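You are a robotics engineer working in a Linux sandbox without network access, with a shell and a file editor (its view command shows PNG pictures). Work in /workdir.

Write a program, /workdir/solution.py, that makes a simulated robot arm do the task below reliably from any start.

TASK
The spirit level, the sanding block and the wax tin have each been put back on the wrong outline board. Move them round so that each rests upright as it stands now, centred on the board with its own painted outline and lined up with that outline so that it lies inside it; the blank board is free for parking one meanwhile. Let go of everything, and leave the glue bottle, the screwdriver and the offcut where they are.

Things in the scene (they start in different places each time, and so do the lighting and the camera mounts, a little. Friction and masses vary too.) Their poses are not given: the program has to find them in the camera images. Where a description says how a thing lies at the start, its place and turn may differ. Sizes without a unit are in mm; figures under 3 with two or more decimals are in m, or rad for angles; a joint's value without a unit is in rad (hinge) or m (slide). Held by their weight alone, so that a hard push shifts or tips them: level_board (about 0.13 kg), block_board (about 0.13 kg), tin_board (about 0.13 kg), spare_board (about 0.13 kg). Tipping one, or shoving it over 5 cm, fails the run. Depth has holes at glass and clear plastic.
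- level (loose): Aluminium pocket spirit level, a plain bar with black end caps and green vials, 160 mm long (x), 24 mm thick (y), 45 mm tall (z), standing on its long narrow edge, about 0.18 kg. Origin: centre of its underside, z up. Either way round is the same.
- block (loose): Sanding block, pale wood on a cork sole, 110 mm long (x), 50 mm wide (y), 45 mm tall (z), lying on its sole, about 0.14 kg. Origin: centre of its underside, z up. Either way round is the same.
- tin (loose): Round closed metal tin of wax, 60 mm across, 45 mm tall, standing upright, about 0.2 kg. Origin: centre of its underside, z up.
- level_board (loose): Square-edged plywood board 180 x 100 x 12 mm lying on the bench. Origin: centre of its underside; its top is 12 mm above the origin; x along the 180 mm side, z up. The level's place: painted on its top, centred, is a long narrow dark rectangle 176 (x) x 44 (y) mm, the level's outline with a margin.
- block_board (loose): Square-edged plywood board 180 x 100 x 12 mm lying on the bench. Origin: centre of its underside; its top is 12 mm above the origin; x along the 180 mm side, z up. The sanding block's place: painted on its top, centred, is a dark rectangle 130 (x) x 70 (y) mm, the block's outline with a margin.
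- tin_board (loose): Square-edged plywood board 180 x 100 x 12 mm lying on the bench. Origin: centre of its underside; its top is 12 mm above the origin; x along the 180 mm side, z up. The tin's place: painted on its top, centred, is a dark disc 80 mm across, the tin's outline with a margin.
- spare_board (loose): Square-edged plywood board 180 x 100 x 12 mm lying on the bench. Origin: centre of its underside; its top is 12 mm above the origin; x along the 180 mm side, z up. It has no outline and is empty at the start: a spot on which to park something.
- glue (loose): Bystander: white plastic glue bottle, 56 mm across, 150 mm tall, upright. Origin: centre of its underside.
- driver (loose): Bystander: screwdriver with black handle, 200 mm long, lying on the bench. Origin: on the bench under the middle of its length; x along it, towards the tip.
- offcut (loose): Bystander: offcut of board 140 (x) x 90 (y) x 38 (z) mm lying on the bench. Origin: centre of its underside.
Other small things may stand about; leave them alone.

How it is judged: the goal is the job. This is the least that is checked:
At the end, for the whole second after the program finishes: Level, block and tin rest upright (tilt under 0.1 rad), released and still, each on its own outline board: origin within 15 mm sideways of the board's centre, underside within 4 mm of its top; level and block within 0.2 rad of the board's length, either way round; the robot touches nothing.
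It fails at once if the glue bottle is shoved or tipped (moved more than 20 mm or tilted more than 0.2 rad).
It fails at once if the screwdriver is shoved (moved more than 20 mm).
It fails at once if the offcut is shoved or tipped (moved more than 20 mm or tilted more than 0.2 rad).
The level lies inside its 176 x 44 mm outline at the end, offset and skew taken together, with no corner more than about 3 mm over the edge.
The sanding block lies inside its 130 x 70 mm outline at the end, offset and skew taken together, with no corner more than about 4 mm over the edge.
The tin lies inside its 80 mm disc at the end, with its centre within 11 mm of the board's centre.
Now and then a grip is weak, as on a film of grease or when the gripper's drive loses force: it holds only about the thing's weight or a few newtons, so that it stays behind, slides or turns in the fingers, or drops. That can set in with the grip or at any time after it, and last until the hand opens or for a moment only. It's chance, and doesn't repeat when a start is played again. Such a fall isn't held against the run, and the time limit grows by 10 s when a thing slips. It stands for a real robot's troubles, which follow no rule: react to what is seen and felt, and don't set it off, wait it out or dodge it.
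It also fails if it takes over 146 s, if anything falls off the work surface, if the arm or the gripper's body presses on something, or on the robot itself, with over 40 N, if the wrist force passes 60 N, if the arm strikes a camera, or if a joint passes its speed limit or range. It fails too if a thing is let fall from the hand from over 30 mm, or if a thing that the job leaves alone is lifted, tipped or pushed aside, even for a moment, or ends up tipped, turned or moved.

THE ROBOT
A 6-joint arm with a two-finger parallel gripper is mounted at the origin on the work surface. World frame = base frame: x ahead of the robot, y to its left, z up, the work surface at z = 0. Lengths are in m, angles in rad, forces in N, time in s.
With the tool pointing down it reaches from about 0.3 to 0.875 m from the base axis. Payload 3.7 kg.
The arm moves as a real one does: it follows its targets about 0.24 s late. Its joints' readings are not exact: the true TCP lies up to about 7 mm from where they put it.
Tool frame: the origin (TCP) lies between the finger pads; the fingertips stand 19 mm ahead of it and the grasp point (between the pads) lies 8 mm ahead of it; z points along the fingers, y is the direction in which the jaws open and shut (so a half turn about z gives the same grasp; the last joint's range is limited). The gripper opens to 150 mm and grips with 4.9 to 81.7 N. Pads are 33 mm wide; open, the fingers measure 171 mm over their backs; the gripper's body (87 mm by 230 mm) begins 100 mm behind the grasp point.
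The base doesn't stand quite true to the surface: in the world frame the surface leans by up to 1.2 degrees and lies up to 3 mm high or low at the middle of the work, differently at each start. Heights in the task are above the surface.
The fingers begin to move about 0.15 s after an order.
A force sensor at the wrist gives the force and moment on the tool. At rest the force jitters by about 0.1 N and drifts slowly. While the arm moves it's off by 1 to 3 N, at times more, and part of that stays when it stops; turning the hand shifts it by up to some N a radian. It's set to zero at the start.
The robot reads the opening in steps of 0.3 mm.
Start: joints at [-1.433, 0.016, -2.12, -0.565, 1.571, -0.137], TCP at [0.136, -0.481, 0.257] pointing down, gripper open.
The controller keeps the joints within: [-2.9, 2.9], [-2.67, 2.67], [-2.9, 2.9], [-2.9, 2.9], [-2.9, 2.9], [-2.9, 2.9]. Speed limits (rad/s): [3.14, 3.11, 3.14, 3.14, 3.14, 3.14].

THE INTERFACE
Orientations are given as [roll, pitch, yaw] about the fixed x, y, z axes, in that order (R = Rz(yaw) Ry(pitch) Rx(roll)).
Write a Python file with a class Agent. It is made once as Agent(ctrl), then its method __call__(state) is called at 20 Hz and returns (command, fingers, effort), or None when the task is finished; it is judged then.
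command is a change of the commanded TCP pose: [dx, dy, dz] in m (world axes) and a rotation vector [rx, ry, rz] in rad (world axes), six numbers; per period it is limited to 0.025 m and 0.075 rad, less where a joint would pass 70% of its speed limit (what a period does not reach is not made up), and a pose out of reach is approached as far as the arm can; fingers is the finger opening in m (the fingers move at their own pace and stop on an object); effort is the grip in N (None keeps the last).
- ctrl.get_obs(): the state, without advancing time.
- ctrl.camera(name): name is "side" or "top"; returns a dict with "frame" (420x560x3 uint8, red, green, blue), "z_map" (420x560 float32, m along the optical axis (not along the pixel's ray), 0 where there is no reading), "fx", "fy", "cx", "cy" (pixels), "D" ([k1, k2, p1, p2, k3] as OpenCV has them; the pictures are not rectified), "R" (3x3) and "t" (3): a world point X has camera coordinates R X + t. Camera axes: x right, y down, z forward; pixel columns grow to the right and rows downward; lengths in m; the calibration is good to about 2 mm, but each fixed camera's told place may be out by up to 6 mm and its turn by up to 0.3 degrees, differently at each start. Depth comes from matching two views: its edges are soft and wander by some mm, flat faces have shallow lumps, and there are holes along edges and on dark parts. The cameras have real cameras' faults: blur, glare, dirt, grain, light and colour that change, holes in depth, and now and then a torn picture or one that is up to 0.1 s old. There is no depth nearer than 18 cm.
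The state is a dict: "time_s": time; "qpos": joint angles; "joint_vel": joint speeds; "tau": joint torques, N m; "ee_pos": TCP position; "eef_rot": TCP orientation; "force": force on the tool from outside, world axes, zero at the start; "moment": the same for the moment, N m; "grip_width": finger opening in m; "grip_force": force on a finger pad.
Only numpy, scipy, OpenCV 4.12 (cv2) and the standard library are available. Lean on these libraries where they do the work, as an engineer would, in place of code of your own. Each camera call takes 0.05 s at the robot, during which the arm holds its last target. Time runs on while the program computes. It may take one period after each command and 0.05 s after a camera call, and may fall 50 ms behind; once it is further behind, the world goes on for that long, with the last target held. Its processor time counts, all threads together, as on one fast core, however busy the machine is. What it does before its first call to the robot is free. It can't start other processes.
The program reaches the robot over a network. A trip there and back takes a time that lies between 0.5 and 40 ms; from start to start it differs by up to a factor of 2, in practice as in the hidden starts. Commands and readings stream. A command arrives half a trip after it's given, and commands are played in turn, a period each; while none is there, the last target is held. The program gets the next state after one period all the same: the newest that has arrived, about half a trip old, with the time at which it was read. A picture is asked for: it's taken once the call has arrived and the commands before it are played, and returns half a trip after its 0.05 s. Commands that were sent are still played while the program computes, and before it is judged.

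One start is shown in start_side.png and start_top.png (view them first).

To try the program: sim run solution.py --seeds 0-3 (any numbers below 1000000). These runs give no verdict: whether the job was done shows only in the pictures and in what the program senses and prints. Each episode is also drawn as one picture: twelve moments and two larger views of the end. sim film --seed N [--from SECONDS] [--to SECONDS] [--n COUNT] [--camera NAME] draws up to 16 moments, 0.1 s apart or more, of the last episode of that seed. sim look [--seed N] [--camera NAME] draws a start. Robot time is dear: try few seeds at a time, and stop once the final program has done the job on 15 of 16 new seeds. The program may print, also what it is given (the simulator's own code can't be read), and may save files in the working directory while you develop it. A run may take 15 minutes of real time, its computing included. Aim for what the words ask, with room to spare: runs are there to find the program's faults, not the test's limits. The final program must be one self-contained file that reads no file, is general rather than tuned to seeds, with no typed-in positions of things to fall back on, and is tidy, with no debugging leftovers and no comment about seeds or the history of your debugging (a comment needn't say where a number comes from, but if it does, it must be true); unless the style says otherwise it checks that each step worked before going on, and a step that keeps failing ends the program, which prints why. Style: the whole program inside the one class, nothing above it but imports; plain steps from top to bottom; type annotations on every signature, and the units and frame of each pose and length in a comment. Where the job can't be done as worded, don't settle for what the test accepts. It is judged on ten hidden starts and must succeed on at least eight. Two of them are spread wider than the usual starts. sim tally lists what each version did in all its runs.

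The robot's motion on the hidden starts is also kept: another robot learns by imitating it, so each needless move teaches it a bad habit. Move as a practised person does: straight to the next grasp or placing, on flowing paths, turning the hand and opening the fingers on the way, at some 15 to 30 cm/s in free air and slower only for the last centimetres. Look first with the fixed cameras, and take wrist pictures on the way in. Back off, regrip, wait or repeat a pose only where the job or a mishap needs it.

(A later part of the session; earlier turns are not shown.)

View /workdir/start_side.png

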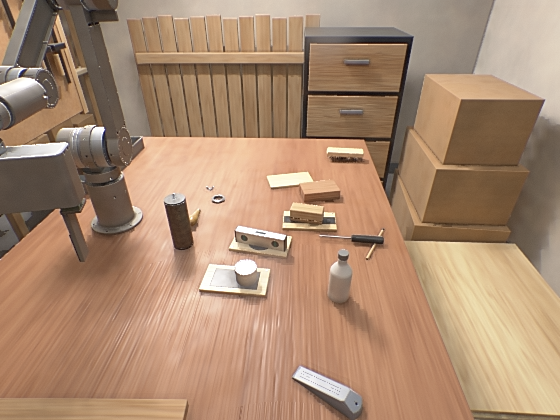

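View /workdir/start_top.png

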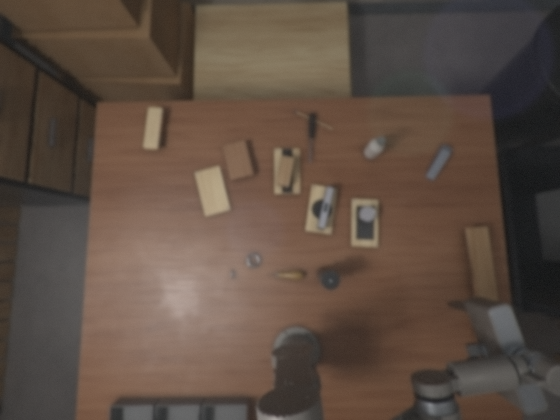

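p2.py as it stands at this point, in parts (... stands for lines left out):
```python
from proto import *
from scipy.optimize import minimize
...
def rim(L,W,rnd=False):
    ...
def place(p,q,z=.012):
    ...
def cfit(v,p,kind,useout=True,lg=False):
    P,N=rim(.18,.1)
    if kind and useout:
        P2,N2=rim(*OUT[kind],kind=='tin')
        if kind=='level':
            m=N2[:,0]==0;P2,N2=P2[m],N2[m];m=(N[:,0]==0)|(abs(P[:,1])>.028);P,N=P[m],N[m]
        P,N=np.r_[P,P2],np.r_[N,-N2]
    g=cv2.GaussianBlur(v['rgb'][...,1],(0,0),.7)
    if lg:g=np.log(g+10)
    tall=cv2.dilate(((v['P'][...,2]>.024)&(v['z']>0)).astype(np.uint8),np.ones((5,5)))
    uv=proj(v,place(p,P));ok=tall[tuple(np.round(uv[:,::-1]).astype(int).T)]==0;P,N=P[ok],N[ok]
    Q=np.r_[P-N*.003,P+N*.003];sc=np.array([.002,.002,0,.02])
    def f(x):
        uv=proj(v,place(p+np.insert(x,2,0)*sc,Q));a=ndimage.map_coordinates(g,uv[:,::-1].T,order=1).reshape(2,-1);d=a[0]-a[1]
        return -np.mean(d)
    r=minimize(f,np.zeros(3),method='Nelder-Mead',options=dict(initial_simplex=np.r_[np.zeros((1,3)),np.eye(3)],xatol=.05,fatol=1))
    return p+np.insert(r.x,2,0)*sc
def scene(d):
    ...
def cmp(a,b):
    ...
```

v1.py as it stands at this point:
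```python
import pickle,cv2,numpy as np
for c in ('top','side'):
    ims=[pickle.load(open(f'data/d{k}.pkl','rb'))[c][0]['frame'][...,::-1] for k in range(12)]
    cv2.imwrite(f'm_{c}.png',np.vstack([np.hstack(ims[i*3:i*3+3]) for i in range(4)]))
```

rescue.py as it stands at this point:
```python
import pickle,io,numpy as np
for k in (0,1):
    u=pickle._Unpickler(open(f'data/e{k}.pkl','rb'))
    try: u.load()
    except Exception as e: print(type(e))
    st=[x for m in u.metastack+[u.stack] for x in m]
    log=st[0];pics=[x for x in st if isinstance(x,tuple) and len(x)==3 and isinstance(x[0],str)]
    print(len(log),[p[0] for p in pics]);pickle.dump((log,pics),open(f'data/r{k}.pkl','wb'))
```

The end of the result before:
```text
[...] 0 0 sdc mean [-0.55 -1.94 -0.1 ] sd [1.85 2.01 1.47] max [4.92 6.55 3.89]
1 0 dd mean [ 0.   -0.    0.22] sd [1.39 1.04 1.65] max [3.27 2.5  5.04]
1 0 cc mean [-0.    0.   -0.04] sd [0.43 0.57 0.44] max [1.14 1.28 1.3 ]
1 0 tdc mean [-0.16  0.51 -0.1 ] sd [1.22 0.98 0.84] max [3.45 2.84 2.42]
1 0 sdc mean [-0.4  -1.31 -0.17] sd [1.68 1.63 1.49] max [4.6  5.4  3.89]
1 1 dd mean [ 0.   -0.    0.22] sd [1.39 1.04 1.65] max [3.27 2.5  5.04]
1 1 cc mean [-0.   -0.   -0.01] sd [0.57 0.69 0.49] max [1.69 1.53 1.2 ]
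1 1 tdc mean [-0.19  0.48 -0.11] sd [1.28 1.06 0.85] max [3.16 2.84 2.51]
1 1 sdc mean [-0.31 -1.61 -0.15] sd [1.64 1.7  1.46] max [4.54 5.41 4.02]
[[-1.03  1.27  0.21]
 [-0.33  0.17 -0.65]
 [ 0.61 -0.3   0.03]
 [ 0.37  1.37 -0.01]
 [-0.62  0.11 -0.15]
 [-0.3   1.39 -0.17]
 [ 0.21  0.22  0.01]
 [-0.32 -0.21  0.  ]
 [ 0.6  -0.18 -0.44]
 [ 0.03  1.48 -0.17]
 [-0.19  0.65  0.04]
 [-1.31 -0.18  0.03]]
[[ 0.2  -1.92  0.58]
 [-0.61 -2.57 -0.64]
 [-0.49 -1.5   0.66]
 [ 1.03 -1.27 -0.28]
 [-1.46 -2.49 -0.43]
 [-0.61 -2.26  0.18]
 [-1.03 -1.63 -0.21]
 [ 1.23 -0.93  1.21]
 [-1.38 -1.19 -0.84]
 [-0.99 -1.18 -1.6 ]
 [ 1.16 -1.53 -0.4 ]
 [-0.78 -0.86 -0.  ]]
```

```bash
cd /workdir; cat > solution.py <<'E'
from collections.abc import Generator

import cv2
import numpy as np
from scipy import ndimage, optimize
from scipy.spatial.transform import Rotation


class Agent:
    """Moves the level, the sanding block and the wax tin onto their own outline boards.

    Lengths are in m, angles in rad, forces in N and times in s. Unless a comment says otherwise,
    places are in the bench frame: z up from the bench top, x and y close to the world's.
    A pose is [x, y, z, yaw, pitch] in that frame. For a solid it is that of the centre of its
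    underside; for the hand it is that of the TCP, with the fingers pointing down at pitch 0.
    """

    Command = tuple[np.ndarray, float, float]  # TCP step (m, rad, world), opening (m), grip (N)
    Steps = Generator[Command, None, bool]  # one command a period, then whether the step worked
    Solid = tuple[str, np.ndarray]  # a key of SIZE and a pose

    THINGS = ("block", "tin", "level")  # steadiest first, as the first one gets parked
    SIZE = {  # length, width, height in m, along the solid's own axes
        "block": np.array([0.110, 0.050, 0.045]),
        "tin": np.array([0.060, 0.060, 0.045]),
        "level": np.array([0.160, 0.024, 0.045]),
        "board": np.array([0.180, 0.100, 0.012]),
        "finger": np.array([0.033, 0.0105, 0.111]),
    }
    OUTLINE = {  # length, width in m, along the board's axes
        "block": np.array([0.130, 0.070]),
        "tin": np.array([0.080, 0.080]),
        "level": np.array([0.176, 0.044]),
    }
    BOARD_TOP = 0.012  # m above the bench
    REACH = (0.28, 0.88)  # m from the base axis
    CELL = 0.003  # m, side of a height map cell
    MAP_CORNER = np.array([0.0, -0.9])  # m, x and y of the map's first cell
    MAP_SHAPE = (340, 600)  # cells along x and y
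    ARM_HEIGHT = 0.21  # m; whatever is seen above this is the arm
    FINGERTIP = 0.019  # m below the TCP
    BODY = 0.092  # m above the TCP, underside of the gripper's body
    GRIP_HEIGHT = 0.035  # m, TCP above the underside of a held thing
    JAW_ROOM = 0.050  # m, opening beyond a thing's width
    HOVER = 0.030  # m, underside of a held thing above its board when it is looked at
    EFFORT = 18.0  # N
    PERIOD = 0.05  # s
    TRIES = 5  # moves of one thing before giving up

    def __init__(self, ctrl: object) -> None:
        self.ctrl = ctrl
        self.state: dict = {}
        self.cameras: dict[str, dict] = {}
        self.boards: dict[str, np.ndarray] = {}  # poses, by outline or "spare"
        self.things: dict[str, np.ndarray] = {}  # poses where they last rested
        self.unchecked: set[str] = set()  # things not seen since the hand was last at them
        self.clutter = np.zeros(self.MAP_SHAPE)  # m, height map of all that is left alone
        self.obstacles = np.zeros((0, 3))  # m, points on top of that clutter
        self.bench_turn = Rotation.identity()  # bench axes to world axes
        self.bench_origin = np.zeros(3)  # m, in the world frame as the arm reads it
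        self.hand = np.zeros(5)  # commanded pose
        self.opening = 0.150  # m, commanded
        self.held: str | None = None
        self.steps = self.do_job()

    def __call__(self, state: dict) -> Command | None:
        self.state = state
        try:
            return next(self.steps, None)
        except RuntimeError as reason:
            print(f"Stopped: {reason}")
            return None

    # ---- The job ----

    def do_job(self) -> Steps:
        """Survey the bench, then move things until each has been seen inside its outline."""
        self.survey()
        tries = dict.fromkeys(self.THINGS, 0)
        while move := self.next_move():
            name, board = move
            tries[name] += 1
            if tries[name] > self.TRIES:
                raise RuntimeError(f"the {name} is not in its place after {self.TRIES} moves")
            grasp, release = self.choose_grip(name, self.boards[board])
            worked = ((yield from self.pick(name, grasp))
                      and (yield from self.carry(name, release))
                      and (yield from self.set_down(name, board, release)))
            if not worked:
                print(f"No proper hold on the {name} at {self.state['time_s']:.1f} s; finding it")
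            if not worked or not self.next_move():
                yield from self.withdraw()
                yield from self.find_unchecked()
        print("Done; room inside the outlines: "
              + ", ".join(f"{name} {1000 * self.room(name):.1f} mm" for name in self.THINGS))
        return True

    def next_move(self) -> tuple[str, str] | None:
        """The next thing and its board: its own if that is free, else the spare one."""
        misplaced = [name for name in self.THINGS if self.room(name) < 0.001]
        if not misplaced:
            return None
        for name, board in [*zip(misplaced, misplaced), (misplaced[0], "spare")]:
            others = np.vstack([self.top_points(other) for other in self.THINGS if other != name])
            if not self.covers(self.boards[board], self.SIZE["board"], others).any():
                return name, board
        raise RuntimeError("no board is free to put anything on")

    def room(self, name: str) -> float:
        """Least distance (m) from a thing to the edge of its outline; negative if it is over."""
        pose, board = self.things[name], self.boards[name]
        if name == "tin":
            return 0.010 - float(np.linalg.norm(pose[:2] - board[:2]))
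        corners = self.local(board, self.corners(name, pose))
        return float(np.min(self.OUTLINE[name] / 2 - np.abs(corners)))

    def choose_grip(self, name: str, board: np.ndarray) -> tuple[np.ndarray, np.ndarray]:
        """Hand poses for grasp and release: upright and central, unless a neighbour is too near."""
        start = self.things[name]
        if name == "tin":
            turns = (0.0, 0.4, -0.4, 0.8, -0.8, 1.2, -1.2)  # rad from the present yaw
            options = sorted(((self.hand[3] + a, self.hand[3] + b, 0.0, 0.0)
                              for a in turns for b in turns),
                             key=lambda yaws: abs(yaws[0] - self.hand[3]) + abs(yaws[1] - yaws[0]))
        else:
            turn = self.wrap(board[3] - start[3])
            yaw = self.wrap(start[3] + turn / 2) - turn / 2
            options = [(yaw, yaw + turn, side * shift, side * lean) for shift, lean in
                       ((0.0, 0.0), (0.0, 0.15), (0.01, 0.25), (0.025, 0.3)) for side in (-1, 1)]
        grips = []
        for yaw_from, yaw_to, shift, lean in options:  # shift: m along the thing; lean: rad
            grasp = np.array([*start[:2], start[2] + self.GRIP_HEIGHT, yaw_from, lean + start[4]])
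            release = np.array([*board[:2], self.BOARD_TOP + self.GRIP_HEIGHT, yaw_to, lean])
            grip = np.array([self.shifted(grasp, shift, 0.0), self.shifted(release, shift, 0.0)])
            overlap = self.overlap(grip, self.SIZE[name][1] + self.JAW_ROOM, name)
            if overlap == 0:
                return grip[0], grip[1]
            grips.append((overlap, grip))
        overlap, grip = min(grips, key=lambda entry: entry[0])
        if self.overlap(grip, self.SIZE[name][1] + self.JAW_ROOM, name, margin=0.003) > 0:
            raise RuntimeError(f"there is no room for the hand to move the {name}")
        return grip[0], grip[1]

    def pick(self, name: str, grasp: np.ndarray) -> Steps:
        """Reach for a thing and close on it; meanwhile check on what was put down before."""
        width = self.SIZE[name][1]
        opening = width + self.JAW_ROOM
        path = self.plan(grasp, opening, descent=0.040)
        turn_point = len(path) // 3
        reached = yield from self.follow(path[:turn_point])
        self.opening = opening
        reached = (reached and (yield from self.follow(path[turn_point:]))
                   and (yield from self.settle(0.006)))
        self.unchecked.add(name)
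        if not reached:
            return False
        self.opening = 0.0
        yield self.command(self.hand)
        self.check(self.unchecked - {name}, frames=1)
        for _ in range(20):
            yield self.command(self.hand)
            if self.state["grip_force"] > self.EFFORT / 2:
                break
        if self.state["grip_force"] > self.EFFORT / 2 and abs(self.state["grip_width"] - width) < 0.003:
            self.held = name
            return True
        yield from self.let_go(name)
        return False

    def carry(self, name: str, release: np.ndarray) -> Steps:
        """Carry the held thing to just above its board, starting afresh after a bump."""
        for _ in range(3):
            path = self.plan(self.raised(release, self.HOVER), self.SIZE[name][1], descent=0.020)
            if (yield from self.follow(path)):
                return True
            if not self.holding():
                return False
        raise RuntimeError(f"the way is blocked for the {name}")

    def set_down(self, name: str, board: str, release: np.ndarray) -> Steps:
        """See how the thing sits in the hand, centre it, lower it until it touches and let go."""
        for _ in range(8):
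            if np.linalg.norm((self.hand_as_read() - self.hand)[:2]) < 0.0015:
                break
            yield self.command(self.raised(self.hand, -0.001))
        goal = self.raised(self.boards[board], self.BOARD_TOP)
        release = self.aim(name, goal, release)
        near = self.raised(release, 0.004)
        seconds = max(np.linalg.norm((near - self.hand)[:3]) / 0.07, abs(near[4] - self.hand[4]) / 0.6)
        path = self.smooth([self.hand, near, self.raised(release, -0.012)], [seconds, 1.2], window=5)
        yield from self.follow(path, touch=3.5)
        if not self.holding():
            return False
        yield from self.let_go(name)
        self.things[name] = goal
        return True

    def aim(self, name: str, goal: np.ndarray, release: np.ndarray) -> np.ndarray:
        """Correct the hand's release pose by what the side camera sees of thing and fingers."""
        for _ in range(3):
            depths = {"side": self.depth(self.pictures("side", 2))}
            hand = self.hand_as_read()
            expected = np.array([*(goal + hand - release)[:3], hand[3], 0.0])
            seen, jaws, visible, agreement = self.fit(name, expected, (0, 1, 2, 4), depths, hand)
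            if visible < 0.15 or agreement > 0.6:
                break
        if visible < 0.15 or agreement <= 0.6:
            return release

        # The fingers show where the hand truly is, which also serves the later grasps.
        error = np.append(jaws - hand[:2], 0.0)  # m
        self.bench_origin -= self.bench_turn.apply(error)
        self.hand[:3] += error
        offset = hand[:3] + error - seen[:3]  # m, TCP from the thing's underside

        # Small readings of height and pitch are noise; large ones mean it slid or turned.
        if abs(offset[2] - self.GRIP_HEIGHT) < 0.006:
            offset[2] = self.GRIP_HEIGHT
        pitch = np.clip(hand[4] - seen[4], -0.35, 0.35) if abs(seen[4]) > 0.15 else hand[4]
        righting = Rotation.from_euler("ZYZ", [hand[3], pitch - hand[4], -hand[3]])
        return np.array([*(goal[:3] + righting.apply(offset)), release[3], pitch])

    def let_go(self, name: str) -> Steps:
        """Open the fingers until they are clear of the thing."""
        self.held = None
        self.opening = self.SIZE[name][1] + self.JAW_ROOM
        for _ in range(30):
            yield self.command(self.hand)
            if self.state["grip_width"] > self.SIZE[name][1] + 0.006:
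                return True
        raise RuntimeError("the fingers do not open")

    def withdraw(self) -> Steps:
        """Lift the empty hand clear of the things."""
        self.held = None
        above = self.raised(self.hand, max(0.14 - self.hand[2], 0.02))
        yield from self.follow(self.smooth([self.hand, above], [(above[2] - self.hand[2]) / 0.18]))
        return (yield from self.settle(0.015))

    def find_unchecked(self) -> Steps:
        """See every thing that was moved, swinging the arm out of the view only if need be."""
        self.check(self.unchecked, frames=2)
        bearing = np.arctan2(self.hand[1], self.hand[0])
        for azimuth in (bearing - np.copysign(0.7, bearing), -1.3):  # rad about the base axis
            if not self.unchecked:
                return True
            lookout = np.array([0.5 * np.cos(azimuth), 0.5 * np.sin(azimuth), 0.22, self.hand[3], 0.0])
            lookout[3] = np.clip(lookout[3], azimuth - 1.5, azimuth + 1.5)
            yield from self.follow(self.plan(lookout, self.opening, descent=0.0))
            yield from self.settle(0.010)
            self.search()
        if self.unchecked:
            raise RuntimeError(f"the {' and the '.join(self.unchecked)} cannot be found upright")
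        return True

    # ---- Motion ----

    def plan(self, goal: np.ndarray, opening: float, descent: float) -> np.ndarray:
        """Hand poses, one a period, on the lowest clear arch to a goal; descent (m) is plumb."""
        start = self.hand
        distance = np.linalg.norm((goal - start)[:2])  # m
        slope = min(0.5, 0.06 / max(distance, 1e-6))  # share of the way spent climbing
        rise = self.raised(start, np.clip(0.12 - start[2], 0.0, 0.040))
        drop = self.raised(goal, descent)
        paths = []
        for height in np.arange(drop[2] + 0.005, 0.30, 0.01):  # m, TCP at the top of the arch
            crest = [rise + share * (drop - rise) for share in (slope, 1 - slope)]
            for point in crest:
                point[2] = max(point[2], height)
            points = np.array([start, rise, *crest, drop, goal])
            legs = np.diff(points, axis=0)
            speeds = np.array([0.16, 0.24, 0.28, 0.24, 0.12])  # m/s
            seconds = np.maximum(np.linalg.norm(legs[:, :3], axis=1) / speeds,
                                 np.abs(legs[:, 3:]).max(axis=1) / 1.2)
            path = self.smooth(points, seconds)
            lagging = ndimage.gaussian_filter1d(path, 2.5, axis=0, mode="nearest")
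            paths.append((round(self.overlap(lagging, opening, self.held), 3), path))
            if paths[-1][0] == 0:
                break
        return min(paths, key=lambda entry: entry[0])[1]

    def smooth(self, points: list | np.ndarray, seconds: list | np.ndarray, window: int = 9) -> np.ndarray:
        """Poses, one a period, along legs of given durations, rounded over `window` periods."""
        knots = np.append(0.0, np.cumsum(np.asarray(seconds) + 1e-6))
        times = self.PERIOD * np.arange(1 - window // 2, knots[-1] / self.PERIOD + window // 2 + 1)
        path = np.column_stack([np.interp(times, knots, axis) for axis in np.transpose(points)])
        weights = np.hanning(window + 2)[1:-1]
        return ndimage.convolve1d(path, weights / weights.sum(), axis=0, mode="nearest")

    def overlap(self, poses: np.ndarray, opening: float, ignored: str | None, margin: float = 0.012) -> float:
        """How deep (m) obstacles cut into the margin (m) round the hand and what it holds."""
        points = np.vstack([self.obstacles]
                           + [self.top_points(name) for name in self.THINGS if name != ignored])
        near = ((points[:, :2] > poses[:, :2].min(axis=0) - 0.17)
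                & (points[:, :2] < poses[:, :2].max(axis=0) + 0.17))
        points = points[near.all(axis=1)]
        along, across = np.moveaxis(self.local(poses[:, None], points), -1, 0)
        # Each part: centre x, centre |y|, half length, half width, underside; m from the TCP.
        parts = [(0.1 * np.sin(poses[:, 4:]) - 0.016, 0.0, 0.044, 0.115, self.BODY),
                 (0.0, opening / 2 + 0.005, 0.017, 0.006, -self.FINGERTIP)]
        if self.held:
            length, width, _ = self.SIZE[self.held]
            parts.append((0.0, 0.0, length / 2 + 0.01, width / 2, -self.GRIP_HEIGHT - 0.008))
        worst = 0.0
        for x, y, half_length, half_width, underside in parts:
            gap = np.maximum.reduce([np.abs(along - x) - half_length,
                                     np.abs(np.abs(across) - y) - half_width,
                                     poses[:, 2:3] + underside - points[:, 2]])
            worst = max(worst, margin - gap.min(initial=margin))
        return worst

    def follow(self, path: np.ndarray, touch: float = 15.0) -> Steps:
        """Play a path; stop if the held thing is lost or the force changes by `touch` (N)."""
        rest = self.state["force"]
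        for pose in path:
            yield self.command(pose)
            if self.held and not self.holding():
                return False
            if np.linalg.norm(self.state["force"] - rest) > touch and self.state["force"][2] > rest[2]:
                yield self.command(self.hand_as_read())
                return False
        return True

    def settle(self, tolerance: float) -> Steps:
        """Let the arm catch up to within a distance (m); if it is held up, give way."""
        rest = self.state["force"][2]
        for _ in range(20):
            if np.linalg.norm((self.hand_as_read() - self.hand)[:3]) < tolerance:
                return True
            if self.state["force"][2] - rest > 12.0:
                break
            yield self.command(self.hand)
        yield self.command(self.hand_as_read())
        return False

    def command(self, pose: np.ndarray) -> Command:
        """The command that takes the hand's target to a pose."""
        step = self.bench_turn.apply((pose - self.hand)[:3])
        turn = self.bench_turn.apply((self.turn(pose) * self.turn(self.hand).inv()).as_rotvec())
        self.hand = pose.copy()
        return np.concatenate([step, turn]), self.opening, self.EFFORT

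    def hand_as_read(self) -> np.ndarray:
        """The hand's pose, with its place from the joint readings and its angles as commanded."""
        place = self.bench_turn.inv().apply(self.state["ee_pos"] - self.bench_origin)
        return np.append(place, self.hand[3:])

    def holding(self) -> bool:
        """Whether the thing is still between the fingers."""
        return self.state["grip_width"] > self.SIZE[self.held][1] - 0.006

    # ---- Seeing the scene ----

    def survey(self) -> None:
        """Find the bench, the things, the boards and the clutter with both fixed cameras."""
        shots = {"top": self.pictures("top", 5), "side": self.pictures("side", 3)}
        depths = {camera: self.depth(frames) for camera, frames in shots.items()}
        for camera, frames in shots.items():
            self.level_camera(camera, frames[0], depths[camera])
        top = {"top": depths["top"]}
        heights = self.height_map(top["top"])

        # Things and boards: roughly from the height map, then exactly from the top depth picture.
        blobs = self.blobs(heights, heights > 0.042)
        for name in self.THINGS:
            self.things[name] = self.best_blob(name, [
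                blob for blob in blobs if abs(blob[0][2] - self.BOARD_TOP) < 0.007])
            if self.things[name] is None:
                raise RuntimeError(f"the {name} is not to be seen on a board")
            self.things[name][2] = self.BOARD_TOP
        self.boards = dict(zip([*self.THINGS, "spare"], self.find_boards(heights)))
        for name, pose in self.things.items():
            self.things[name] = self.fit(name, pose, (0, 1, 3), top)[0]
        for name, pose in self.boards.items():
            self.boards[name] = self.fit("board", pose, (0, 1, 3), top)[0]

        # The outlines tell the boards apart, and their painted edges sharpen the poses.
        green = np.median([frame["frame"][..., 1] for frame in shots["top"]], axis=0)
        hidden = ndimage.binary_dilation(self.points("top", top["top"])[..., 2] > 0.024, iterations=2)
        self.read_outlines(green, hidden)
        for name in self.THINGS:
            self.boards[name] = self.fit_edges(name, green, hidden)

        self.join_cameras({"side": depths["side"]}, shots)
        self.clutter = np.where(self.footprints(self.THINGS, 0.020), 0.0, heights)
        coarse = ndimage.maximum_filter(self.clutter, 2)[::2, ::2]
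        cells = np.argwhere(coarse > 0.022)
        self.obstacles = np.column_stack([self.MAP_CORNER + (2 * cells - 0.5) * self.CELL,
                                          coarse[tuple(cells.T)]])
        self.hand[3] = self.state["eef_rot"][2]
        self.hand = self.hand_as_read()

    def level_camera(self, camera: str, frame: dict, depth: np.ndarray) -> None:
        """Set up a camera's rays, and place it by the plane of the bench that it sees."""
        lens = np.array([[frame["fx"], 0, frame["cx"]], [0, frame["fy"], frame["cy"]], [0, 0, 1]])
        pixels = np.dstack(np.meshgrid(np.arange(depth.shape[1]), np.arange(depth.shape[0])))
        rays = cv2.undistortPoints(pixels.reshape(-1, 1, 2).astype(np.float32), lens, frame["D"])
        self.cameras[camera] = {
            "lens": lens, "distortion": frame["D"],
            "rays": np.dstack([rays.reshape(pixels.shape), np.ones_like(depth)]),  # camera axes
            "axes": frame["R"].T, "eye": -frame["R"].T @ frame["t"]}  # world frame until levelled
        points = self.points(camera, depth)[::3, ::3].reshape(-1, 3)
        points = points[self.in_reach(points) & (points[:, 0] > 0.2) & (np.abs(points[:, 2]) < 0.04)]
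        terms = np.column_stack([points[:, :2], np.ones(len(points))])
        flat = np.ones(len(points), bool)
        for tolerance in (0.015, 0.008, 0.005, 0.004, 0.004):  # m
            plane = np.linalg.lstsq(terms[flat], points[flat, 2], rcond=None)[0]
            flat = np.abs(points[:, 2] - terms @ plane) < tolerance
        lean = Rotation.align_vectors([0, 0, 1], [-plane[0], -plane[1], 1])[0].as_matrix()
        self.move_camera(camera, lean, lean @ [0, 0, -plane[2]])

    def move_camera(self, camera: str, matrix: np.ndarray, shift: np.ndarray) -> None:
        """Apply a linear map and then a shift (m) to all that a camera sees."""
        view = self.cameras[camera]
        view["axes"], view["eye"] = matrix @ view["axes"], matrix @ view["eye"] + shift

    def join_cameras(self, side: dict[str, np.ndarray], shots: dict[str, list[dict]]) -> None:
        """Line the side camera up with the top one, and tie the bench frame to the world."""
        solids = self.solids()
        known = np.array([pose[:2] for _, pose in solids])  # m
        for _ in range(2):
            seen = np.array([self.fit(kind, pose, (0, 1), side)[0][:2] for kind, pose in solids])
            match = cv2.estimateAffinePartial2D(seen, known, ransacReprojThreshold=0.006)[0]
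            if match is None:
                raise RuntimeError("the two cameras do not agree")
            matrix = np.diag([1.0, 1.0, np.hypot(*match[0, :2])])
            matrix[:2, :2] = match[:, :2]
            self.move_camera("side", matrix, np.append(match[:, 2], 0.0))

        # Each camera's calibration is out in its own way, so their mean is the better guess.
        middle = np.append(known.mean(axis=0), 0.0)  # m
        turns, places = [], []
        for camera, view in self.cameras.items():
            frame = shots[camera][0]
            to_world = frame["R"].T @ np.linalg.inv(view["axes"])
            turns.append(to_world)
            places.append(to_world @ (middle - view["eye"]) - frame["R"].T @ frame["t"])
        place = np.mean(places, axis=0)  # m, world frame
        place[2] = np.clip(place[2], -0.003, 0.003)
        self.bench_turn = Rotation.from_matrix(turns).mean()
        self.bench_origin = place - self.bench_turn.apply(middle)

    def height_map(self, depth: np.ndarray) -> np.ndarray:
        """Heights (m) on the map's grid from a top depth picture, leaving out the arm."""
        points = self.points("top", depth)
        arm = ndimage.binary_dilation((points[..., 2] > self.ARM_HEIGHT), iterations=3)
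        points[arm, 2] = 0.0
        points = points[points[..., 2] > -0.02]
        cells = np.rint((points[:, :2] - self.MAP_CORNER) / self.CELL).astype(int)
        inside = ((cells >= 0) & (cells < self.MAP_SHAPE)).all(axis=1)
        heights = np.full(self.MAP_SHAPE, -1.0)
        np.maximum.at(heights, tuple(cells[inside].T), points[inside, 2])
        gap, nearest = ndimage.distance_transform_edt(heights == -1.0, return_indices=True)
        return np.where(gap < 5, heights[tuple(nearest)], 0.0).astype(np.float32)

    def blobs(self, heights: np.ndarray, mask: np.ndarray) -> list[tuple[np.ndarray, np.ndarray]]:
        """Pose (taking it for a thing) and length and width (m) of each raised patch in reach."""
        labels, _ = ndimage.label(ndimage.binary_opening(mask))
        found = []
        for cells in ndimage.value_indices(labels, ignore_value=0).values():
            top = np.percentile(heights[cells], 70)
            upper = np.transpose(cells)[heights[cells] > top - 0.015].astype(np.float32)
            centre, sides, degrees = cv2.minAreaRect(upper)
            yaw = self.wrap(np.radians(degrees) + (np.pi / 2 if sides[0] < sides[1] else 0.0))
            pose = np.array([*(self.MAP_CORNER + np.array(centre) * self.CELL), top - 0.045, yaw, 0.0])
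            if self.in_reach(pose):
                found.append((pose, np.sort(sides)[::-1] * self.CELL))
        return found

    def best_blob(self, name: str, blobs: list[tuple[np.ndarray, np.ndarray]]) -> np.ndarray | None:
        """The pose of the patch that is nearest to a thing in size, if any is near."""
        misfits = [np.linalg.norm(sides - self.SIZE[name][:2]) for _, sides in blobs]
        return blobs[np.argmin(misfits)][0].copy() if blobs and min(misfits) < 0.025 else None

    def find_boards(self, heights: np.ndarray) -> list[np.ndarray]:
        """Rough poses of the board under each thing and, last, of the empty board."""
        coarse = cv2.blur(heights, (2, 2))[::2, ::2]
        covered = self.footprints(self.THINGS, 0.010)[::2, ::2]
        board_like = np.where(covered, 1, np.clip(2 - np.abs(coarse - self.BOARD_TOP) / 0.004, -1, 1))
        bench_like = np.where(coarse > 0.02, 0, np.clip(1 - coarse / 0.006, -1, 1))
        offsets = np.moveaxis(np.mgrid[-21:22, -21:22], 0, -1) * 2 * self.CELL  # m
        yaws = np.radians(np.arange(-90, 90, 7.5))
        scores = []
        for yaw in yaws:
            pose = np.array([0, 0, 0, yaw, 0])
            face = self.covers(pose, self.SIZE["board"], offsets)
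            rim = self.covers(pose, self.SIZE["board"] + 0.03, offsets) & ~face
            scores.append(cv2.filter2D(np.float32(board_like), -1, face / face.sum())
                          + cv2.filter2D(np.float32(bench_like), -1, rim / rim.sum()))
        best, places = np.max(scores, axis=0), self.map_points()[::2, ::2]
        free = self.in_reach(places)
        boards = []
        for name in [*self.THINGS, None]:
            allowed = free
            if name:
                allowed = free & (np.linalg.norm(places - self.things[name][:2], axis=-1) < 0.08)
            cell = np.unravel_index(np.argmax(np.where(allowed, best, -2)), best.shape)
            if best[cell] < 0.9:
                raise RuntimeError("not all four boards are to be seen")
            boards.append(np.array([*places[cell], 0, yaws[np.argmax([s[cell] for s in scores])], 0]))
            free = free & ~self.covers(boards[-1], self.SIZE["board"] + 0.08, places)
        return boards

    def read_outlines(self, green: np.ndarray, hidden: np.ndarray) -> None:
        """Rename the occupied boards, so far named for what stands on them, for their outlines."""
        spots = np.mgrid[-0.084:0.085:0.003, -0.045:0.046:0.003].reshape(2, -1).T  # m, board frame
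        poses = [self.boards[name] for name in self.THINGS]
        likeness = np.zeros((3, 3))
        for row, pose in enumerate(poses):
            shown = self.sample(hidden, pose, spots) == 0
            shade = self.sample(green, pose, spots[shown])
            for column, name in enumerate(self.THINGS):
                paint = (np.linalg.norm(spots, axis=1) < self.OUTLINE[name][0] / 2 if name == "tin"
                         else self.covers(np.zeros(5), self.OUTLINE[name], spots))[shown]
                likeness[row, column] = -np.corrcoef(shade, paint)[0, 1] if paint.any() else 0.0
        for row, column in zip(*optimize.linear_sum_assignment(likeness, maximize=True)):
            self.boards[self.THINGS[column]] = poses[row]

    def fit_edges(self, name: str, green: np.ndarray, hidden: np.ndarray) -> np.ndarray:
        """A board's pose that puts its rim and its outline on the top picture's strongest edges."""
        pose, pale, dark = self.boards[name], [], []  # pale, dark: m, board frame
        for size, sign in ((self.SIZE["board"][:2], 1), (self.OUTLINE[name], -1)):
            if sign < 0 and name == "tin":
                normals = np.column_stack(cv2.polarToCart(np.ones(60), np.arange(60) * np.pi / 30))
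                edge = normals * size / 2
            else:
                sides = [(normal, normal * size / 2 + normal[::-1] * step)
                         for normal in np.array([[1, 0], [-1, 0], [0, 1], [0, -1]])
                         for half in [np.abs(normal[::-1]) @ size / 2 - 0.006]
                         for step in np.linspace(-half, half, int(half / 0.002))]
                normals, edge = np.swapaxes(sides, 0, 1)
            usable = self.sample(hidden, pose, edge) == 0
            if name == "level":  # its outline runs almost to the board's ends
                usable &= (normals[:, 0] == 0) | (np.abs(edge[:, 1]) > 0.028)
            pale.extend((edge - 0.003 * sign * normals)[usable])
            dark.extend((edge + 0.003 * sign * normals)[usable])
        spots, blurred = np.array(pale + dark), cv2.GaussianBlur(green, (0, 0), 0.7)
        steps = np.diag([0.002, 0.002, 0.0, 0.02, 0.0])[[0, 1, 3]]  # m, m, rad

        def weakness(move: np.ndarray) -> float:
            return np.diff(self.sample(blurred, pose + move @ steps, spots).reshape(2, -1), axis=0).mean()

        move = optimize.minimize(weakness, np.zeros(3), method="Nelder-Mead", options={
            "initial_simplex": np.eye(4, 3, -1), "xatol": 0.05, "fatol": 1.0}).x
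        return pose + move @ steps

    def check(self, names: set[str], frames: int) -> None:
        """Measure the named things where they should be; those seen well count as checked."""
        if not names:
            return
        depths = {camera: self.depth(self.pictures(camera, frames)) for camera in self.cameras}
        for name in sorted(names):
            self.measure(name, self.things[name], (0, 1, 3), depths)

    def search(self) -> None:
        """Look over the whole bench for the things that are not where they should be."""
        depths = {camera: self.depth(self.pictures(camera, 3)) for camera in self.cameras}
        heights = self.height_map(depths["top"])
        known = (self.footprints(set(self.THINGS) - self.unchecked, 0.008)
                 | (heights < ndimage.maximum_filter(self.clutter, 3) + 0.010))
        blobs = self.blobs(heights, (heights > 0.032) & ~known)
        for name in sorted(self.unchecked):
            pose = self.best_blob(name, blobs)
            if pose is not None:
                self.measure(name, pose, (0, 1, 2, 3, 4), depths)

    def measure(self, name: str, guess: np.ndarray, free: tuple, depths: dict[str, np.ndarray]) -> None:
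        """Fit a resting thing from a guessed pose, and keep the result if it is sound."""
        pose, _, visible, agreement = self.fit(name, guess, free, depths)
        if visible > 0.6 and agreement > 0.7:
            self.things[name] = pose
            self.unchecked.discard(name)

    # ---- Fitting solids to depth pictures ----

    def fit(self, kind: str, guess: np.ndarray, free: tuple, depths: dict[str, np.ndarray],
            hand: np.ndarray | None = None) -> tuple[np.ndarray, np.ndarray, float, float]:
        """Vary the `free` entries of a solid's pose until its rendered depth matches the pictures.

        Given the hand's pose, the solid is taken to be held and the fingers are fitted with it.
        Returns the pose, x and y (m) of the point between the fingers, the share of the solid
        that the better placed camera sees, and the share of what is seen that matches.
        """
        free = [index for index in free if kind != "tin" or index != 3] + ([] if hand is None else [5])
        steps = np.diag([0.002, 0.002, 0.002, 0.03, 0.04, 0.002])[free]  # m and rad
        # The sixth unknown is how far (m) the fingers sit along the held thing from its centre.
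        start = np.append(guess, 0.0 if hand is None else self.local(guess, hand)[0])
        others = [(other, pose) for other, pose in self.solids()
                  if 0 < np.linalg.norm((pose - guess)[:3]) < 0.3 and (other != kind or kind == "board")]
        windows = [self.window(camera, depth, (kind, guess), others) for camera, depth in depths.items()]

        def model(move: np.ndarray) -> list[Agent.Solid]:
            values = start + move @ steps
            if hand is None:
                return [(kind, values[:5])]
            tips = np.array([*values[:2], hand[2] - self.FINGERTIP, hand[3], hand[4]])
            half = (self.SIZE[kind][1] + self.SIZE["finger"][1]) / 2
            return [(kind, values[:5])] + [("finger", self.shifted(tips, values[5], across))
                                           for across in (-half, half)]

        def errors(move: np.ndarray) -> np.ndarray:
            return np.concatenate([(self.render(w, model(move)) - w["depth"])[w["valid"]] for w in windows])

        def slopes(move: np.ndarray) -> np.ndarray:
            return np.column_stack([(errors(move + unit) - errors(move - unit)) / 2
                                    for unit in np.eye(len(free))])

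        move = np.zeros(len(free))
        for _ in range(10):
            error, slope = errors(move), slopes(move)
            scale = 0.005 + np.linalg.norm(slope, axis=1)  # m; edges wander, so allow more there
            weight = 1 / np.sqrt(1 + (error / scale) ** 2)
            step = np.linalg.lstsq(slope * weight[:, None], -error * weight, rcond=None)[0]
            move += step
            if np.abs(step).max() < 0.1:
                break

        solids, visible, matches = model(move), 0.0, []
        for window in windows:
            image = self.render(window, solids)
            inside = self.render(window, []) - self.render(window, solids[:1]) > 0.015
            visible = max(visible, (inside & window["valid"]).sum() / max(inside.sum(), 1))
            allowed = 0.008 + 0.5 * ndimage.morphological_gradient(image, 3)  # m
            matches.extend((np.abs(image - window["depth"]) < allowed)[inside & window["valid"]])
        jaws = np.mean([pose[:2] for _, pose in solids[-2:]], axis=0)
        return solids[0][1], jaws, visible, np.mean(matches) if matches else 0.0

    def window(self, camera: str, depth: np.ndarray, solid: Solid, others: list[Solid]) -> dict:
        """The part of a depth picture round a solid, with two by two rays for each pixel."""
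        view = self.cameras[camera]
        corners = self.corners(*solid, margin=0.02)
        pixels = np.clip(self.project(camera, corners), 3, np.array(depth.shape[::-1]) - 4).astype(int)
        (left, top), (right, bottom) = pixels.min(axis=0) - 2, pixels.max(axis=0) + 3
        depth = depth[top:bottom, left:right]
        rays = np.float32(view["rays"][top:bottom, left:right] @ view["axes"].T)
        front = np.linalg.solve(view["axes"], (corners - view["eye"]).T)[2].min()  # m, as a depth
        blocked = (depth > 0) & (depth < front) & (view["eye"][2] + depth * rays[..., 2] > 0.025)
        fine = np.ascontiguousarray(cv2.resize(rays, None, fx=2, fy=2).reshape(-1, 3).T)
        behind = np.minimum.reduce([np.float32(-view["eye"][2]) / fine[2]]
                                   + [self.cast(view["eye"], fine, other) for other in others])
        return {"eye": view["eye"], "rays": fine, "behind": behind, "depth": depth,
                "valid": (depth > 0) & ~ndimage.binary_dilation(blocked, iterations=3)}

    def render(self, window: dict, solids: list[Solid]) -> np.ndarray:
        """The depth picture (m) that solids would give in a window, soft edges included."""
        rows, columns = window["depth"].shape
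        depth = np.minimum.reduce([window["behind"]]
                                  + [self.cast(window["eye"], window["rays"], solid) for solid in solids])
        depth = cv2.resize(depth.reshape(2 * rows, -1), (columns, rows), interpolation=cv2.INTER_AREA)
        return cv2.GaussianBlur(depth, (0, 0), 1.0)

    def cast(self, eye: np.ndarray, rays: np.ndarray, solid: Solid) -> np.ndarray:
        """The depth (m) at which each ray (3 x n) from the eye meets a solid; inf for a miss."""
        kind, pose = solid
        half, axes = np.float32(self.SIZE[kind] / 2), self.turn(pose).as_matrix()
        eye = np.float32((eye - pose[:3]) @ axes - [0, 0, half[2]])
        rays = np.float32(axes.T) @ rays + np.float32(1e-9)
        middle, span = -eye[:, None] / rays, half[:, None] / np.abs(rays)
        if kind == "tin":
            flat = rays[0] ** 2 + rays[1] ** 2
            middle[:2] = -(eye[:2] @ rays[:2]) / flat
            square = middle[0] ** 2 - (eye[:2] @ eye[:2] - half[0] ** 2) / flat
            span[:2] = np.sqrt(np.maximum(square, 0))
        enter, leave = (middle - span).max(axis=0), (middle + span).min(axis=0)
        return np.where(enter < leave, enter, np.float32(np.inf))

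    # ---- Pictures and geometry ----

    def pictures(self, camera: str, count: int) -> list[dict]:
        """Several pictures in a row, with the state brought up to date afterwards."""
        frames = [self.ctrl.camera(camera) for _ in range(count)]
        self.state = self.ctrl.get_obs()
        return frames

    def depth(self, frames: list[dict]) -> np.ndarray:
        """Each pixel's median depth (m) over the frames that have a reading there, else 0."""
        stack = np.sort([frame["z_map"] for frame in frames], axis=0)[::-1]
        count = np.maximum((stack > 0).sum(axis=0), 1)
        return np.take_along_axis(stack, np.array([(count - 1) // 2, count // 2]), 0).mean(axis=0)

    def points(self, camera: str, depth: np.ndarray) -> np.ndarray:
        """The point (m) that each pixel sees; NaN where there is no reading."""
        view = self.cameras[camera]
        return (view["rays"] * np.where(depth > 0, depth, np.nan)[..., None]) @ view["axes"].T + view["eye"]

    def project(self, camera: str, points: np.ndarray) -> np.ndarray:
        """The column and row at which a camera sees each point (m)."""
        view = self.cameras[camera]
        seen = np.linalg.solve(view["axes"], (points - view["eye"]).T).T.copy()
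        return cv2.projectPoints(seen, np.zeros(3), np.zeros(3), view["lens"], view["distortion"])[0][:, 0]

    def sample(self, image: np.ndarray, board: np.ndarray, spots: np.ndarray) -> np.ndarray:
        """A top picture's values at spots (m, board frame) on a board's top."""
        points = self.turn(board).apply(np.insert(spots, 2, self.BOARD_TOP, axis=1)) + board[:3]
        return ndimage.map_coordinates(image, self.project("top", points).T[::-1], output=float, order=1)

    def solids(self) -> list[Solid]:
        """The things and the boards where they are known to be."""
        return [*self.things.items(), *(("board", pose) for pose in self.boards.values())]

    def corners(self, kind: str, pose: np.ndarray, margin: float = 0.0) -> np.ndarray:
        """The corners (m) of the box round a solid, grown by a margin (m)."""
        size = self.SIZE[kind]
        box = (np.array(list(np.ndindex(2, 2, 2))) - 0.5) * (size + 2 * margin) + [0, 0, size[2] / 2]
        return self.turn(pose).apply(box) + pose[:3]

    def top_points(self, name: str) -> np.ndarray:
        """Points (m) spread over the top of a resting thing."""
        length, width, height = self.SIZE[name]
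        grid = np.mgrid[-length / 2:length / 2:13j, -width / 2:width / 2:7j, height:height:1j]
        points = grid.reshape(3, -1).T
        if name == "tin":
            points[:, :2] /= np.maximum(np.linalg.norm(points[:, :2], axis=1) / (width / 2), 1)[:, None]
        return self.turn(self.things[name]).apply(points) + self.things[name][:3]

    def map_points(self) -> np.ndarray:
        """x and y (m) of every cell of the height map."""
        return self.MAP_CORNER + np.moveaxis(np.indices(self.MAP_SHAPE), 0, -1) * self.CELL

    def footprints(self, names: tuple | set, margin: float) -> np.ndarray:
        """The map cells under the named things, grown by a margin (m)."""
        mask = np.zeros(self.MAP_SHAPE, np.uint8)
        for name in names:
            cells = (self.corners(name, self.things[name], margin)[:, :2] - self.MAP_CORNER) / self.CELL
            cv2.fillConvexPoly(mask, cv2.convexHull(np.rint(cells[:, ::-1]).astype(np.int32)), 1)
        return mask > 0

    def in_reach(self, points: np.ndarray) -> np.ndarray:
        """Whether the hand can get to each point (m)."""
        radius = np.hypot(points[..., 0], points[..., 1])
        return (radius > self.REACH[0]) & (radius < self.REACH[1])

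    def covers(self, pose: np.ndarray, size: np.ndarray, points: np.ndarray) -> np.ndarray:
        """Whether each point (m) lies over a rectangle of a size (m) centred on a pose."""
        return (np.abs(self.local(pose, points)) < size[:2] / 2).all(axis=-1)

    @staticmethod
    def local(pose: np.ndarray, points: np.ndarray) -> np.ndarray:
        """Where points lie (m) along and across a pose, seen from above."""
        x, y = points[..., 0] - pose[..., 0], points[..., 1] - pose[..., 1]
        cos, sin = np.cos(pose[..., 3]), np.sin(pose[..., 3])
        return np.stack([cos * x + sin * y, cos * y - sin * x], axis=-1)

    @staticmethod
    def shifted(pose: np.ndarray, along: float, across: float) -> np.ndarray:
        """A pose moved level (m) along and across itself."""
        cos, sin = np.cos(pose[3]), np.sin(pose[3])
        return pose + [cos * along - sin * across, sin * along + cos * across, 0, 0, 0]

    @staticmethod
    def raised(pose: np.ndarray, height: float) -> np.ndarray:
        """A pose moved up (m)."""
        return pose + [0, 0, height, 0, 0]

    @staticmethod
    def turn(pose: np.ndarray) -> Rotation:
        """A pose's rotation in the bench frame."""
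        return Rotation.from_euler("ZY", pose[3:5])

    @staticmethod
    def wrap(angle: float) -> float:
        """The smallest angle (rad) that differs from the given one by half turns."""
        return (angle + np.pi / 2) % np.pi - np.pi / 2
E
cat > off.py <<'E'
import pickle,time,sys,numpy as np,importlib
from solution import Agent
np.set_printoptions(suppress=True,precision=1,linewidth=200)
class C:
    def __init__(s,d): s.d=d;s.i=0
    def camera(s,n): s.i+=1;return s.d[n][s.i%len(s.d[n])]
    def get_obs(s): return s.d['s']
def mk(d):
    a=Agent(C(d));a.state=d['s'];a.survey();return a
if __name__=='__main__':
  for k in range(12):
    d=pickle.load(open(f'data/d{k}.pkl','rb'));t=time.process_time();a=mk(d);t=time.process_time()-t
    on={n:min(a.boards,key=lambda b:np.linalg.norm(a.boards[b][:2]-p[:2])) for n,p in a.things.items()}
    print(k,'%.2f'%t,on,len(a.obstacles),a.obstacles[:,2].max().round(3),a.bench_origin*1000,a.bench_turn.as_rotvec()*57.3)
  for k in(0,1):
    log,pics=pickle.load(open(f'data/r{k}.pkl','rb'));a=mk(dict(pics[0][2],s=pics[0][1]))
    for tag,s,r in pics:
        if tag.split()[0] in('grip','hover'):
            n=tag.split()[1];a.state=s;a.hand[3]=s['eef_rot'][2];h=a.hand_as_read()
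            for fr in(r['side'][:2],r['side'][1:]):
                g=h-[0,0,.035,0,0];t=time.process_time();p,j,v,ag=a.fit(n,g,(0,1,2,4),{'side':a.depth(fr)},h)
                print(tag,'obj-hand',(p-h)[:3]*1000,'z %.1f pitch %.3f'%(p[2]*1000,p[4]),'jaw-hand',(j-h[:2])*1000,'%.2f %.2f t%.3f'%(v,ag,time.process_time()-t))
E
OMP_NUM_THREADS=1 python3 off.py
```

```text
0 0.35 {'block': 'level', 'tin': 'block', 'level': 'tin'} 1979 0.178 [-3.  2.  4.] [0.7 0.2 0. ]
1 0.35 {'block': 'level', 'tin': 'block', 'level': 'tin'} 1484 0.151 [ 3.2 -2.5  7. ] [ 0.1  1.1 -0.2]
2 0.35 {'block': 'level', 'tin': 'block', 'level': 'tin'} 2035 0.181 [-0.7  3.  -6. ] [ 0.9 -0.4 -0.1]
3 0.33 {'block': 'level', 'tin': 'block', 'level': 'tin'} 2066 0.182 [  0.6   2.1 -12. ] [ 0.1 -1.1  0. ]
4 0.35 {'block': 'level', 'tin': 'block', 'level': 'tin'} 2003 0.178 [ 1.1 -1.4  9. ] [-0.1  0.8  0.1]
5 0.35 {'block': 'level', 'tin': 'block', 'level': 'tin'} 1464 0.153 [-0.6 -0.8 -2.5] [1.1 0.  0.2]
6 0.36 {'block': 'level', 'tin': 'block', 'level': 'tin'} 2063 0.179 [2.9 4.9 9.3] [ 0.1  0.7 -0.1]
7 0.31 {'block': 'level', 'tin': 'block', 'level': 'tin'} 1600 0.181 [-1.9 -1.  -4.3] [ 0.9 -0.7 -0. ]
8 0.34 {'block': 'level', 'tin': 'block', 'level': 'tin'} 1817 0.151 [ 0.6 -2.2  7. ] [-0.2  0.5 -0.1]
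9 0.35 {'block': 'level', 'tin': 'block', 'level': 'tin'} 1787 0.151 [-5.3 -1.   7.2] [-0.3  0.8  0.1]
10 0.36 {'block': 'level', 'tin': 'block', 'level': 'tin'} 2050 0.18 [-1.1  1.6 10.7] [0.7 0.9 0.2]
11 0.36 {'block': 'level', 'tin': 'block', 'level': 'tin'} 1807 0.153 [ 4.  -3.5 -0.8] [-0.3 -0.3 -0. ]
grip block obj-hand [ -2.8   1.7 -37.2] z 11.2 pitch 0.017 jaw-hand [ 4.2 -0.9] 0.99 1.00 t0.023
grip block obj-hand [ -3.4  -0.3 -36.9] z 11.5 pitch 0.019 jaw-hand [ 4.5 -3.2] 0.99 1.00 t0.027
hover block obj-hand [ -3.2   4.2 -41.6] z 24.1 pitch -0.010 jaw-hand [3.3 1.4] 0.95 1.00 t0.029
hover block obj-hand [ -3.7   4.1 -42.7] z 22.9 pitch 0.013 jaw-hand [4.2 0.7] 0.96 0.99 t0.028
grip level obj-hand [ -2.7   1.5 -35.3] z 13.4 pitch 0.008 jaw-hand [-1.   0.6] 0.76 1.00 t0.043
grip level obj-hand [ -2.5   1.3 -36.3] z 12.4 pitch -0.017 jaw-hand [-1.1  0.6] 0.77 1.00 t0.039
grip block obj-hand [  2.3  -0.2 -42.4] z 11.9 pitch -0.038 jaw-hand [ 2.  -0.3] 0.96 1.00 t0.032
grip block obj-hand [  2.1   1.2 -44.1] z 10.3 pitch -0.008 jaw-hand [1.1 0.7] 0.94 1.00 t0.021
hover block obj-hand [  0.5   1.9 -45.3] z 23.7 pitch 0.000 jaw-hand [-2.  1.] 0.84 1.00 t0.028
hover block obj-hand [  0.5   2.2 -45.2] z 23.9 pitch -0.020 jaw-hand [-1.4  1.6] 0.86 1.00 t0.028
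grip level obj-hand [  5.5  -0.8 -41.8] z 12.1 pitch -0.012 jaw-hand [ 1.6 -0.5] 0.92 1.00 t0.024
grip level obj-hand [  5.5  -3.4 -41.4] z 12.4 pitch -0.005 jaw-hand [ 3.5 -3.2] 0.94 1.00 t0.035
/workdir/solution.py:449: RuntimeWarning: invalid value encountered in cast
  cells = np.rint((points[:, :2] - self.MAP_CORNER) / self.CELL).astype(int)
```

```bash
cd /workdir; python3 - <<'E'
s=open('solution.py').read()
s=s.replace("""        arm = ndimage.binary_dilation((points[..., 2] > self.ARM_HEIGHT), iterations=3)
        points[arm, 2] = 0.0
        points = points[points[..., 2] > -0.02]
""","""        arm = ndimage.binary_dilation(points[..., 2] > self.ARM_HEIGHT, iterations=3)
        points = points[~arm & (points[..., 2] > -0.02)]
""")
open('solution.py','w').write(s)
E
cat > dev.py <<'E'
import sys; sys.path.insert(0,'/workdir')
import numpy as np,pickle,os,copy,traceback
import solution
np.set_printoptions(suppress=True,precision=1,linewidth=200)
class Agent(solution.Agent):
    def __init__(s,c):
        s.log=[];s.ev=[];s.tag='';super().__init__(c)
        k=0
        while os.path.exists(f'data/v{k}'):k+=1
        s.dir=f'data/v{k}';os.mkdir(s.dir);print(s.dir)
    def __call__(s,st):
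        r=super().__call__(st);s.log.append((st,s.hand.copy(),s.opening,s.held,s.tag))
        if r is None:
            for i,e in enumerate(s.ev): pickle.dump(e,open(f'{s.dir}/p{i}.pkl','wb'))
            pickle.dump(s.log,open(f'{s.dir}/log.pkl','wb'))
            g=[(l[0]['time_s'],l[0]['grip_force']) for l in s.log if l[3] and l[0]['grip_force']<12]
            if g:print('weak',np.array(g)[[0,-1]],len(g))
        return r
    def pictures(s,cam,n):
        f=super().pictures(cam,n);s.ev.append(dict(tag=s.tag,cam=cam,f=f,s=s.state,hand=s.hand.copy(),org=s.bench_origin.copy(),things=copy.deepcopy(s.things),held=s.held));return f
    def fit(s,kind,guess,free,depths,hand=None,**k):
        r=super().fit(kind,guess,free,depths,hand,**k)
        if s.tag: print('  %.1f %s fit %s'%(s.state['time_s'],s.tag,kind),(r[0]-guess)*[1e3,1e3,1e3,57.3,57.3],'' if hand is None else (r[1]-hand[:2])*1e3,'vis %.2f agr %.2f'%r[2:])
        return r
    def pick(s,n,g):
        s.tag='pick';r=yield from super().pick(n,g);print('%.1f pick'%s.state['time_s'],n,r,g[3:]*57.3,'w %.1f'%(s.state['grip_width']*1e3));return r
    def carry(s,n,g):
        s.tag='carry';r=yield from super().carry(n,g)
        if not r:print('%.1f carry FAILED'%s.state['time_s'],n,s.hand*1e3)
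        return r
    def set_down(s,n,b,g):
        s.tag='set';r=yield from super().set_down(n,b,g);print('%.1f set'%s.state['time_s'],n,b,r,'dz %.1f'%((s.hand[2]-g[2])*1e3),'Fpk %.0f'%max(l[0]['force'][2] for l in s.log[-15:]));s.tag='after';return r
    def do_job(s):
        yield from super().do_job()
        print('T %.1f'%s.state['time_s']);s.tag='truth'
        yield from s.follow(s.plan(np.array([.2,-.46,.25,-1.,0]),.1,0.));yield from s.settle(.005)
        d={'top':s.depth(s.pictures('top',5))};s.pictures('side',3);s.tag=''
        for n in s.THINGS:
            s.things[n]=s.fit(n,s.things[n],(0,1,3),d)[0];b=s.boards[n]
            print('TRUTH',n,s.local(b,s.things[n])*1e3,'%.1f deg room %.1f'%(57.3*s.wrap(s.things[n][3]-b[3])*(n!='tin'),s.room(n)*1e3))
E
sim run dev.py --seeds 0-2
```

```text
seed 0: ran (36.44 s, 0.63 s of it while the program computed)
  peaks (forces smoothed over 0.04 s; joint_speed as a share of its limit): {'wrist_N': 18.14, 'joint_speed': 0.24}
  printed:
    data/v1
    5.1 pick block True [-20.3   0. ] w 50.1
      6.9 set fit block [-3.   2.8 -0.7  0.   5.5] [ 3.9 -0.1] vis 0.93 agr 0.97
    8.2 set block spare True dz 1.5 Fpk 17
      11.0 pick fit block [ 2.1 -2.3  0.   1.3  0. ]  vis 0.96 agr 0.99
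    11.3 pick level True [-29.   0.] w 23.8
      14.2 set fit level [ 4.5 -2.3  1.8  0.   0.7] [ 0.8 -1. ] vis 0.89 agr 1.00
    15.5 set level level True dz 0.7 Fpk 19
      17.6 pick fit level [0.5 0.2 0.  0.4 0. ]  vis 0.80 agr 1.00
    18.0 pick tin True [-19.4   0. ] w 59.6
      21.3 set fit tin [-9.5  3.8  1.3  0.   6.2] [-6.1  2.6] vis 0.84 agr 1.00
    22.6 set tin tin True dz 2.4 Fpk 11
      25.0 pick fit tin [ 5.6 -4.5  0.   0.   0. ]  vis 0.97 agr 0.99
    25.4 pick block True [-22.   0.] w 50.1
      28.0 set fit block [ 5.1  1.4 -2.2  0.  -2.6] [5.6 1.5] vis 0.89 agr 0.99
    29.3 set block block True dz 0.1 Fpk 14
      30.5 after fit block [ 0.8 -4.5  0.  -0.8  0. ]  vis 0.93 agr 1.00
    Done; room inside the outlines: block 4.7 mm, tin 2.9 mm, level 7.5 mm
    T 30.5
    TRUTH block [-2.8 -5.1] -1.0 deg room 3.9
    TRUTH tin [ 7.9 -2.1] 0.0 deg room 1.9
    TRUTH level [-2.2  0.1] -0.3 deg room 5.8
seed 1: ran (36.74 s, 0.43 s of it while the program computed)
  peaks (forces smoothed over 0.04 s; joint_speed as a share of its limit): {'wrist_N': 32.19, 'joint_speed': 0.33}
  printed:
    data/v0
    5.7 pick block True [28.6  0. ] w 50.1
      9.1 set fit block [-2.8  2.  -3.5  0.  -1.6] [-0.9  2.6] vis 0.78 agr 1.00
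    10.1 set block spare True dz 5.5 Fpk 32
      13.8 pick fit block [ 1.1 -4.1  0.   1.3  0. ]  vis 0.97 agr 0.98
    14.1 pick level True [-4.2  0. ] w 24.1
      16.2 set fit level [ 0.4 -3.8  1.4  0.  -0.1] [ 0.2 -3.9] vis 0.90 agr 1.00
    17.5 set level level True dz -0.0 Fpk 11
      20.4 pick fit level [ 3.7  1.6  0.  -0.2  0. ]  vis 0.91 agr 0.99
    20.7 pick tin True [18.  0.] w 59.6
      22.9 set fit tin [-1.2  1.5 -0.5  0.  -1.9] [1.5 2.4] vis 0.88 agr 1.00
    24.0 set tin tin True dz 2.0 Fpk 10
      27.2 pick fit tin [ 1.7 -0.4  0.   0.   0. ]  vis 0.98 agr 0.97
    27.5 pick block True [20.5  0. ] w 50.4
      29.7 set fit block [-1.  -1.4  1.3  0.   1.7] [-4.6 -1.1] vis 0.85 agr 1.00
    31.0 set block block True dz -0.0 Fpk 17
      32.2 after fit block [ 2.8 -1.1  0.  -2.3  0. ]  vis 0.89 agr 1.00
    Done; room inside the outlines: block 6.2 mm, tin 8.2 mm, level 3.9 mm
    T 32.2
    TRUTH block [-0.  1.] -2.2 deg room 6.9
    TRUTH tin [ 5.7 -1.6] 0.0 deg room 4.1
    TRUTH level [3.3 0.4] -0.4 deg room 4.6
    weak [[ 8.1 11.5]
     [ 8.1 11.5]] 1
seed 2: ran (38.47 s, 0.42 s of it while the program computed)
  peaks (forces smoothed over 0.04 s; joint_speed as a share of its limit): {'wrist_N': 17.7, 'joint_speed': 0.22}
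  printed:
    data/v2
    4.8 pick block True [-24.6   0. ] w 50.1
      7.3 set fit block [ 0.2 -1.8  2.6  0.   2.3] [ 5.7 -1.3] vis 0.88 agr 1.00
    8.6 set block spare True dz 0.2 Fpk 14
      13.5 pick fit block [4.8 3.7 0.  2.  0. ]  vis 0.95 agr 1.00
    13.8 pick level True [-13.9   0. ] w 24.1
      16.5 set fit level [ 0.5 -1.1  2.5  0.   1.8] [-1.4 -0.5] vis 0.90 agr 0.99
    17.8 set level level True dz 0.5 Fpk 19
      19.9 pick fit level [ 1.7  0.5  0.  -0.9  0. ]  vis 0.86 agr 1.00
    20.3 pick tin True [-16.3   0. ] w 59.6
      22.4 set fit tin [-3.7  0.7 -1.3  0.  -0.6] [-0.6 -0.2] vis 0.77 agr 1.00
    23.6 set tin tin True dz 1.9 Fpk 10
      27.6 pick fit tin [ 1.1 -3.3  0.   0.   0. ]  vis 0.98 agr 0.99
    28.0 pick block True [7.1 0. ] w 50.1
      31.3 set fit block [-4.7  3.   1.4  0.   2.5] [1.7 0.9] vis 0.86 agr 1.00
    32.5 set block block True dz 0.8 Fpk 9
      33.7 after fit block [ 2.6 -1.4  0.   1.6  0. ]  vis 0.87 agr 1.00
    Done; room inside the outlines: block 6.4 mm, tin 6.5 mm, level 6.3 mm
    T 33.7
    TRUTH block [ 0.4 -2.7] 1.1 deg room 6.3
    TRUTH tin [ 3. -3.] 0.0 deg room 5.8
    TRUTH level [4.  0.5] -1.3 deg room 3.7
seed 0 drawn, picture: /workdir/pics/film_17_0.png
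seed 1 drawn, picture: /workdir/pics/film_17_1.png
seed 2 drawn, picture: /workdir/pics/film_17_2.png
3 run
```

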